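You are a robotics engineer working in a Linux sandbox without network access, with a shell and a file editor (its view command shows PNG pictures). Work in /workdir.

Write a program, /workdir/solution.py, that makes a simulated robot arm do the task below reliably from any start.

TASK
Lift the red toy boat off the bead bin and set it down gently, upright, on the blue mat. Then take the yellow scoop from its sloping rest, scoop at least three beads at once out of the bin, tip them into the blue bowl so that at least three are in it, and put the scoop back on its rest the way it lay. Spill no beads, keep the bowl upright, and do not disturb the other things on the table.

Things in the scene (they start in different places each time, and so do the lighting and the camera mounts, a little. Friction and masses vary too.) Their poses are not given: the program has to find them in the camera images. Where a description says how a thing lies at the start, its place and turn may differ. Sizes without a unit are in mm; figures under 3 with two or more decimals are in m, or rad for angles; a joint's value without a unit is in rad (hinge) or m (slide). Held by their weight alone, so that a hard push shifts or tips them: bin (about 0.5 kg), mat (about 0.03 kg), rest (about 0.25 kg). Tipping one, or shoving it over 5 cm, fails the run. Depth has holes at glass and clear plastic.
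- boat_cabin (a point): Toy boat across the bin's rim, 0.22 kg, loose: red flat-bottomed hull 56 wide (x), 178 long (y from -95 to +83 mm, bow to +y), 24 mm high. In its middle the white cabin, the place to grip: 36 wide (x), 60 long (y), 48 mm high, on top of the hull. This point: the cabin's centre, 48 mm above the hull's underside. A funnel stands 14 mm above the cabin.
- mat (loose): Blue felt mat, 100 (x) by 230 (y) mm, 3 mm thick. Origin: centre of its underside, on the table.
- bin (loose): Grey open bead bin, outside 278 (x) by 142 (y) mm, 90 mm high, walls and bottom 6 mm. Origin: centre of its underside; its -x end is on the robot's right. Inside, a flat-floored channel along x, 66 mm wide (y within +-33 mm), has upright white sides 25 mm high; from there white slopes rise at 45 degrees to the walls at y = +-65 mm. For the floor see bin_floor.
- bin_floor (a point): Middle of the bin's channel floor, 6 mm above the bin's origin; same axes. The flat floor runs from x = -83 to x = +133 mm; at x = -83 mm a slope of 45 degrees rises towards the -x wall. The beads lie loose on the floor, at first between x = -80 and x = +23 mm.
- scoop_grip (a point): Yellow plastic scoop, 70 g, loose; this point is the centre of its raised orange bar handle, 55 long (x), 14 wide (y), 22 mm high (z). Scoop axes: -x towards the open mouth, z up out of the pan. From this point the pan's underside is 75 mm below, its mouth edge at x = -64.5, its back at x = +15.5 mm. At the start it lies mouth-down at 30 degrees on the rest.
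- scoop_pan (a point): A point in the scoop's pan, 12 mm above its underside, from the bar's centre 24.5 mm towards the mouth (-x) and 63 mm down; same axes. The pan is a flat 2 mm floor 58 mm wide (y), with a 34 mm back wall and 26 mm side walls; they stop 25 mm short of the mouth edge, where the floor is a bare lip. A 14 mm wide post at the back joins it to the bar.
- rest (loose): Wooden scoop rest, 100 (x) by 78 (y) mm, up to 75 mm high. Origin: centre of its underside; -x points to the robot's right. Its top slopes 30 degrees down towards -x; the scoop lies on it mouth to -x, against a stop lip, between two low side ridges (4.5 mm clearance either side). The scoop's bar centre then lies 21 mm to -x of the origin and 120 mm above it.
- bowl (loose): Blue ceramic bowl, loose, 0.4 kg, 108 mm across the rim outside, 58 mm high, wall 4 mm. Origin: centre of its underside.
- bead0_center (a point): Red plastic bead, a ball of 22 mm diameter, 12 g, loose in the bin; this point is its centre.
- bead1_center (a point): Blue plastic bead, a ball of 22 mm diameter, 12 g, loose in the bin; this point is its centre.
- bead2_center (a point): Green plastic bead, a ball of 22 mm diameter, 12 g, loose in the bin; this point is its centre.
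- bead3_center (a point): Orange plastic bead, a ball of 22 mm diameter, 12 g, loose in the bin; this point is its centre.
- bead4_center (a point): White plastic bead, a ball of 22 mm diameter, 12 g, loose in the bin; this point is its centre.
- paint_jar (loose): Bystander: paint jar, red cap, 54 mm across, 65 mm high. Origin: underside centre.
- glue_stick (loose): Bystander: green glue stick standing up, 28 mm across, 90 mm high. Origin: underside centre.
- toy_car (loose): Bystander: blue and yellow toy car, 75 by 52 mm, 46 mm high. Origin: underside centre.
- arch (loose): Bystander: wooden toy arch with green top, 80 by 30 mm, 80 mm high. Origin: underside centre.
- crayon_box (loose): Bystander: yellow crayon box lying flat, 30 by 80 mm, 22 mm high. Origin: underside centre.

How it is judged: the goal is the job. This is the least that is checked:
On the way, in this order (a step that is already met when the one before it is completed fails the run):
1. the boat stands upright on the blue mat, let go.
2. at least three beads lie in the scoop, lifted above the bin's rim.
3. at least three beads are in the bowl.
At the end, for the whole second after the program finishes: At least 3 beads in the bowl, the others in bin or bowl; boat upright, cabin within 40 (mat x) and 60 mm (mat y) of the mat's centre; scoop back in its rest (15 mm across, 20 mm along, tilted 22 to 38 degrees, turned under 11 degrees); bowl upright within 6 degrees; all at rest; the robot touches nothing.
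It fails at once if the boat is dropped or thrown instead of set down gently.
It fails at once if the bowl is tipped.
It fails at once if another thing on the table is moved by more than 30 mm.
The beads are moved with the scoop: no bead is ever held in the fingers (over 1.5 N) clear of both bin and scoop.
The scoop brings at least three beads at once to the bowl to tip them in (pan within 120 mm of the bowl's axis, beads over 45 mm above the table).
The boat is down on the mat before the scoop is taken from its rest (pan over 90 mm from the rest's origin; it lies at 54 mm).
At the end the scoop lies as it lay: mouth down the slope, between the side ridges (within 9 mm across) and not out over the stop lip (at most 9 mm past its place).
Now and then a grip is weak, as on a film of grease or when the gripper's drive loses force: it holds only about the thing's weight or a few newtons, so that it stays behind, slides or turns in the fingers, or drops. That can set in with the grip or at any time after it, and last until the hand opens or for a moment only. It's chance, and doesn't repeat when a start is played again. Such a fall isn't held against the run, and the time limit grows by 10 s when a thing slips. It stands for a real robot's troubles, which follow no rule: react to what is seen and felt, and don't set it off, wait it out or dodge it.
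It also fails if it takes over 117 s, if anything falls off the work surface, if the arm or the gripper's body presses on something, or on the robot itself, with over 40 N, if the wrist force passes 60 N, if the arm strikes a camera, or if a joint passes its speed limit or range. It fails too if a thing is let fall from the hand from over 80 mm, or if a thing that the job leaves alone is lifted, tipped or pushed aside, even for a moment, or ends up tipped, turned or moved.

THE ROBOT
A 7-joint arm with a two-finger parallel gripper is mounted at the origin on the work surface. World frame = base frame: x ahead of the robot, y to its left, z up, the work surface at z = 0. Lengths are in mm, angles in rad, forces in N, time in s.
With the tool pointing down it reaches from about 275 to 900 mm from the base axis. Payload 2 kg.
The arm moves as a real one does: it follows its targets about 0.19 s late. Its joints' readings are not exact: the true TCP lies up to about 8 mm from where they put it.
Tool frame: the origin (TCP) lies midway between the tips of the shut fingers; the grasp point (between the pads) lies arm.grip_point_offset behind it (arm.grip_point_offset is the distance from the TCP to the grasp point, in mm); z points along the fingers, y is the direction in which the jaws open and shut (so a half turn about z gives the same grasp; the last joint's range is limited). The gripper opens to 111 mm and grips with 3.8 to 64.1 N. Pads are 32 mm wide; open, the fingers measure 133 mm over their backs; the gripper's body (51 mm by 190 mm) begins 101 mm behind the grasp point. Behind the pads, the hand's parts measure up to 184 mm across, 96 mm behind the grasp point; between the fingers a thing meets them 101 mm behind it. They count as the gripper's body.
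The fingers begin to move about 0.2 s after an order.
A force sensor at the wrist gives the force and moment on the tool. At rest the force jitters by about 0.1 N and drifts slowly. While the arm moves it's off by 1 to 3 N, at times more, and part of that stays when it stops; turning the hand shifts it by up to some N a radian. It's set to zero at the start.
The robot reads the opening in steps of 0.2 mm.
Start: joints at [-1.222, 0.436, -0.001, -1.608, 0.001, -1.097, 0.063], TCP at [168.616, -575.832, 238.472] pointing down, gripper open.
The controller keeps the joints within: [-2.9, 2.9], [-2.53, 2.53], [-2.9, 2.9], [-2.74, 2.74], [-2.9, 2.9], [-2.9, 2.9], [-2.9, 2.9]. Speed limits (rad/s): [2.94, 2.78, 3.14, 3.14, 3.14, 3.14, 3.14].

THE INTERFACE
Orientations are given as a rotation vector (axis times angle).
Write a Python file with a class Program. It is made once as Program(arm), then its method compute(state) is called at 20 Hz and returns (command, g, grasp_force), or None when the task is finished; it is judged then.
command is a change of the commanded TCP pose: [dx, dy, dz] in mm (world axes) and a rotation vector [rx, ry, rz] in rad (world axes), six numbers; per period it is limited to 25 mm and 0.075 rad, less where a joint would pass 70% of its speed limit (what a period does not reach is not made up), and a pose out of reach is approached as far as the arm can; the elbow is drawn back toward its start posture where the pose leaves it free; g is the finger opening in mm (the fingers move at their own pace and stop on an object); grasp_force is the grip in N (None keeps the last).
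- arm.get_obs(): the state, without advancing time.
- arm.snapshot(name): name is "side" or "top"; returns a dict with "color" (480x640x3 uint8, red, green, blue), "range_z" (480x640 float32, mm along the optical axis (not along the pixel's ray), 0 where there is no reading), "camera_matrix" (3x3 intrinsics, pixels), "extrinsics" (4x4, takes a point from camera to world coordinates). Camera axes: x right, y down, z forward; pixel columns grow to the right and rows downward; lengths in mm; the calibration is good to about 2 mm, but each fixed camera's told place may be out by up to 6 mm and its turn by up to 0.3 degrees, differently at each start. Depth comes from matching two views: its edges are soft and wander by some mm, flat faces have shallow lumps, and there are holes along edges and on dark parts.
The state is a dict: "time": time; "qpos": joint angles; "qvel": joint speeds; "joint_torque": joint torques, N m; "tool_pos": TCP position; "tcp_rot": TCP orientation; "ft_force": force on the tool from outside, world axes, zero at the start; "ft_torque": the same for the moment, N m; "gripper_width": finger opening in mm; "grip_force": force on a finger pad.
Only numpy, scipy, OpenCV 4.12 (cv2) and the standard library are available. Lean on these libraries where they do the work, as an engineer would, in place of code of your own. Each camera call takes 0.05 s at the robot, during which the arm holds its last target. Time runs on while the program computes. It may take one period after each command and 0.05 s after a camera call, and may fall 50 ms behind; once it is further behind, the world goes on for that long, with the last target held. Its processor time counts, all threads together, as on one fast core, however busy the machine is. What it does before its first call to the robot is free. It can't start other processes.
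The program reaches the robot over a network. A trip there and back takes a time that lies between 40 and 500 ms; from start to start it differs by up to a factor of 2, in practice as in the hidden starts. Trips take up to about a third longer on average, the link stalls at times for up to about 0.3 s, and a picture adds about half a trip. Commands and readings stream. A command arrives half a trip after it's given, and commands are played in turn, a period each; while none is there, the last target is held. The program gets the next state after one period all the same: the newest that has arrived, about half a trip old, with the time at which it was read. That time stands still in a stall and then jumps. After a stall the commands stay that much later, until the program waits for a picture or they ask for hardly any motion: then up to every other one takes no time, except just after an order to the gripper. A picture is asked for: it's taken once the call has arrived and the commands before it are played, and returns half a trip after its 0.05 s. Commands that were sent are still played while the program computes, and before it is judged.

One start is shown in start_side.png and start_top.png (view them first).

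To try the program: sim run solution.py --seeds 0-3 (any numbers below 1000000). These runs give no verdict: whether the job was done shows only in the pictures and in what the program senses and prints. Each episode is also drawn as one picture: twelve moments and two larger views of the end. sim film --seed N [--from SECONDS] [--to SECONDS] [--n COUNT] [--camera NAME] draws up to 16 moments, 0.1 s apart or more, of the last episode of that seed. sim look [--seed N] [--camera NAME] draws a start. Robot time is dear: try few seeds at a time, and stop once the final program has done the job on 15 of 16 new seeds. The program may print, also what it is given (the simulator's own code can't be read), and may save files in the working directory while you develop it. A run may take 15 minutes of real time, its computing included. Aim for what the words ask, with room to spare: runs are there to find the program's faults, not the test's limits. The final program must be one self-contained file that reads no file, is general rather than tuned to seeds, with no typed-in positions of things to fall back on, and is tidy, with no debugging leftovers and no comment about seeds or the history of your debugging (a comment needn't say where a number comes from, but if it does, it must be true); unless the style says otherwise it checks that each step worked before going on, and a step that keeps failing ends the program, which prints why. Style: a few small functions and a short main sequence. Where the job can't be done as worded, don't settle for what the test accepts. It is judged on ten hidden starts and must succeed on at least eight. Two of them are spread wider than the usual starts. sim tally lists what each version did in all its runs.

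View /workdir/start_side.png

View /workdir/start_top.png

```bash
cd /workdir; ls -la; sim --help; sim run --help; sim film --help; sim look --help; nproc; python3 -V; python3 -c "import matplotlib; print(matplotlib.__version__)"; pip list 2>/dev/null
```

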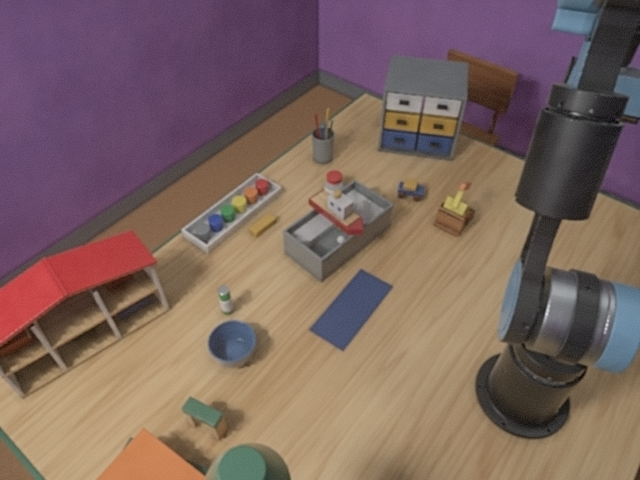

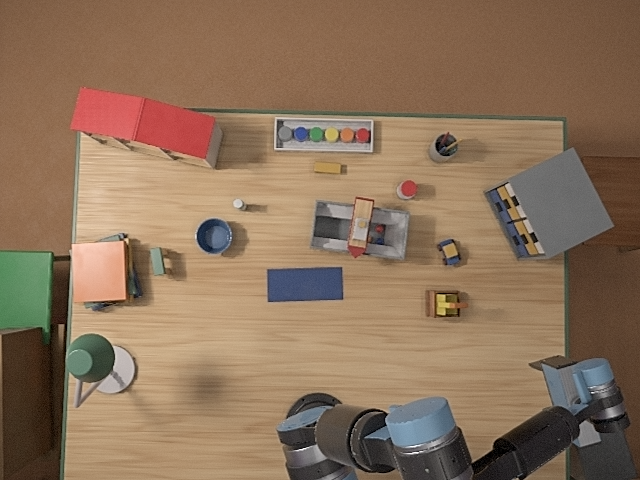

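```text
total 864
drwxr-xr-x  3 agent agent   4096 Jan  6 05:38 .
drwxr-xr-x 23 root  root    4096 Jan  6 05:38 ..
drwxr-xr-x  2 agent agent   4096 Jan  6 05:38 pics
-rw-r--r--  1 agent agent 433501 Jan  1  1970 start_side.png
-rw-r--r--  1 agent agent 438154 Jan  1  1970 start_top.png
usage: sim [-h] {run,look,film,tally} ...

positional arguments:
  {run,look,film,tally}

options:
  -h, --help            show this help message and exit
usage: sim run [-h] [--seeds SEEDS] [--film] program

positional arguments:
  program

options:
  -h, --help     show this help message and exit
  --seeds SEEDS
  --film
usage: sim film [-h] [--seed SEED] [--from START] [--to STOP] [--n N]
                [--camera CAMERA]

options:
  -h, --help       show this help message and exit
  --seed SEED
  --from START
  --to STOP
  --n N
  --camera CAMERA
usage: sim look [-h] [--seed SEED] [--camera CAMERA]

options:
  -h, --help       show this help message and exit
  --seed SEED
  --camera CAMERA
4
Python 3.13.15
Traceback (most recent call last):
  File "<string>", line 1, in <module>
    import matplotlib; print(matplotlib.__version__)
    ^^^^^^^^^^^^^^^^^
ModuleNotFoundError: No module named 'matplotlib'
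```

```bash
cd /workdir; mkdir -p data; cat > grab.py <<'E'
import numpy as np, pickle, time, os, glob
class Program:
    def __init__(s, arm):
        s.arm=arm
        print([a for a in dir(arm) if not a.startswith('_')], arm.grip_point_offset)
    def compute(s, st):
        print(st)
        d={'st':st}
        for k in range(3):
            for n in ('top','side'):
                d[n+str(k)]=s.arm.snapshot(n)
                print(s.arm.get_obs()['time'])
        i=len(glob.glob('/workdir/data/g*.pkl'))
        pickle.dump(d,open('/workdir/data/g%d_%d.pkl'%(i,os.getpid()),'wb'))
        return None
E
sim run grab.py --seeds 0-1; ls data pics; sim tally
```

```text
seed 0: ran (3.08 s)
  peaks (forces smoothed over 0.04 s; joint_speed as a share of its limit): {'wrist_N': 0.02, 'joint_speed': 0.0}
  printed:
    ['PlanningError', 'get_obs', 'grip_point_offset', 'snapshot'] 11.5
    {'time': 0.0, 'qpos': array([-1.22160896e+00,  4.36971404e-01, -1.11697679e-03, -1.60900538e+00,
            7.20853018e-04, -1.09714868e+00,  6.30163720e-02]), 'qvel': array([-0.00301012, -0.00129176, -0.00276424,  0.00021053,  0.00163976,
            0.00414284,  0.0003963 ]), 'joint_torque': array([-1.37812346e-02, -3.93642315e+01, -2.01150567e+00,  1.39721295e+01,
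           -7.06390121e-01,  2.35540731e-02,  1.40582436e-02]), 'tool_pos': array([ 168.5213922 , -575.33527239,  237.75833531]), 'tcp_rot': array([-2.51346422e+00,  1.88306618e+00,  1.86820158e-03]), 'ft_force': array([0., 0., 0.]), 'ft_torque': array([-0.00136607, -0.00088362, -0.00205479]), 'grip_force': 0.0, 'gripper_width': 111.05399999999999}
    0.2
    0.5333
    0.85
    1.1167
    1.4083
    1.6917
seed 1: ran (3.01 s)
  peaks (forces smoothed over 0.04 s; joint_speed as a share of its limit): {'wrist_N': 0.02, 'joint_speed': 0.0}
  printed:
    ['PlanningError', 'get_obs', 'grip_point_offset', 'snapshot'] 11.5
    {'time': 0.0, 'qpos': array([-1.22159836e+00,  4.36981114e-01, -1.13175324e-03, -1.60901593e+00,
            7.23846133e-04, -1.09712066e+00,  6.29954291e-02]), 'qvel': array([-0.00256644, -0.00016498,  0.00302439,  0.00283531,  0.00202061,
            0.00183981,  0.00126554]), 'joint_torque': array([-1.17319287e-02, -3.93489828e+01, -2.00417503e+00,  1.39902814e+01,
           -6.92806699e-01,  2.94106737e-02,  1.38194887e-02]), 'tool_pos': array([ 168.52101581, -575.33765938,  237.74922751]), 'tcp_rot': array([-2.51348583e+00,  1.88304947e+00,  1.86107655e-03]), 'ft_force': array([0., 0., 0.]), 'ft_torque': array([ 0.00202768, -0.00463924,  0.00137257]), 'grip_force': 0.0, 'gripper_width': 111.05399999999999}
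    0.2
    0.5
    0.7917
    1.0833
    1.375
    1.6417
2 run
data:
g0_871.pkl
g1_870.pkl

pics:
version 1, grab.py: 2 runs, on seeds 0-1; peak wrist force 0 N, highest fall 0 mm, largest shift of a thing to be left alone 0 mm
The program as it stands hasn't run.
```

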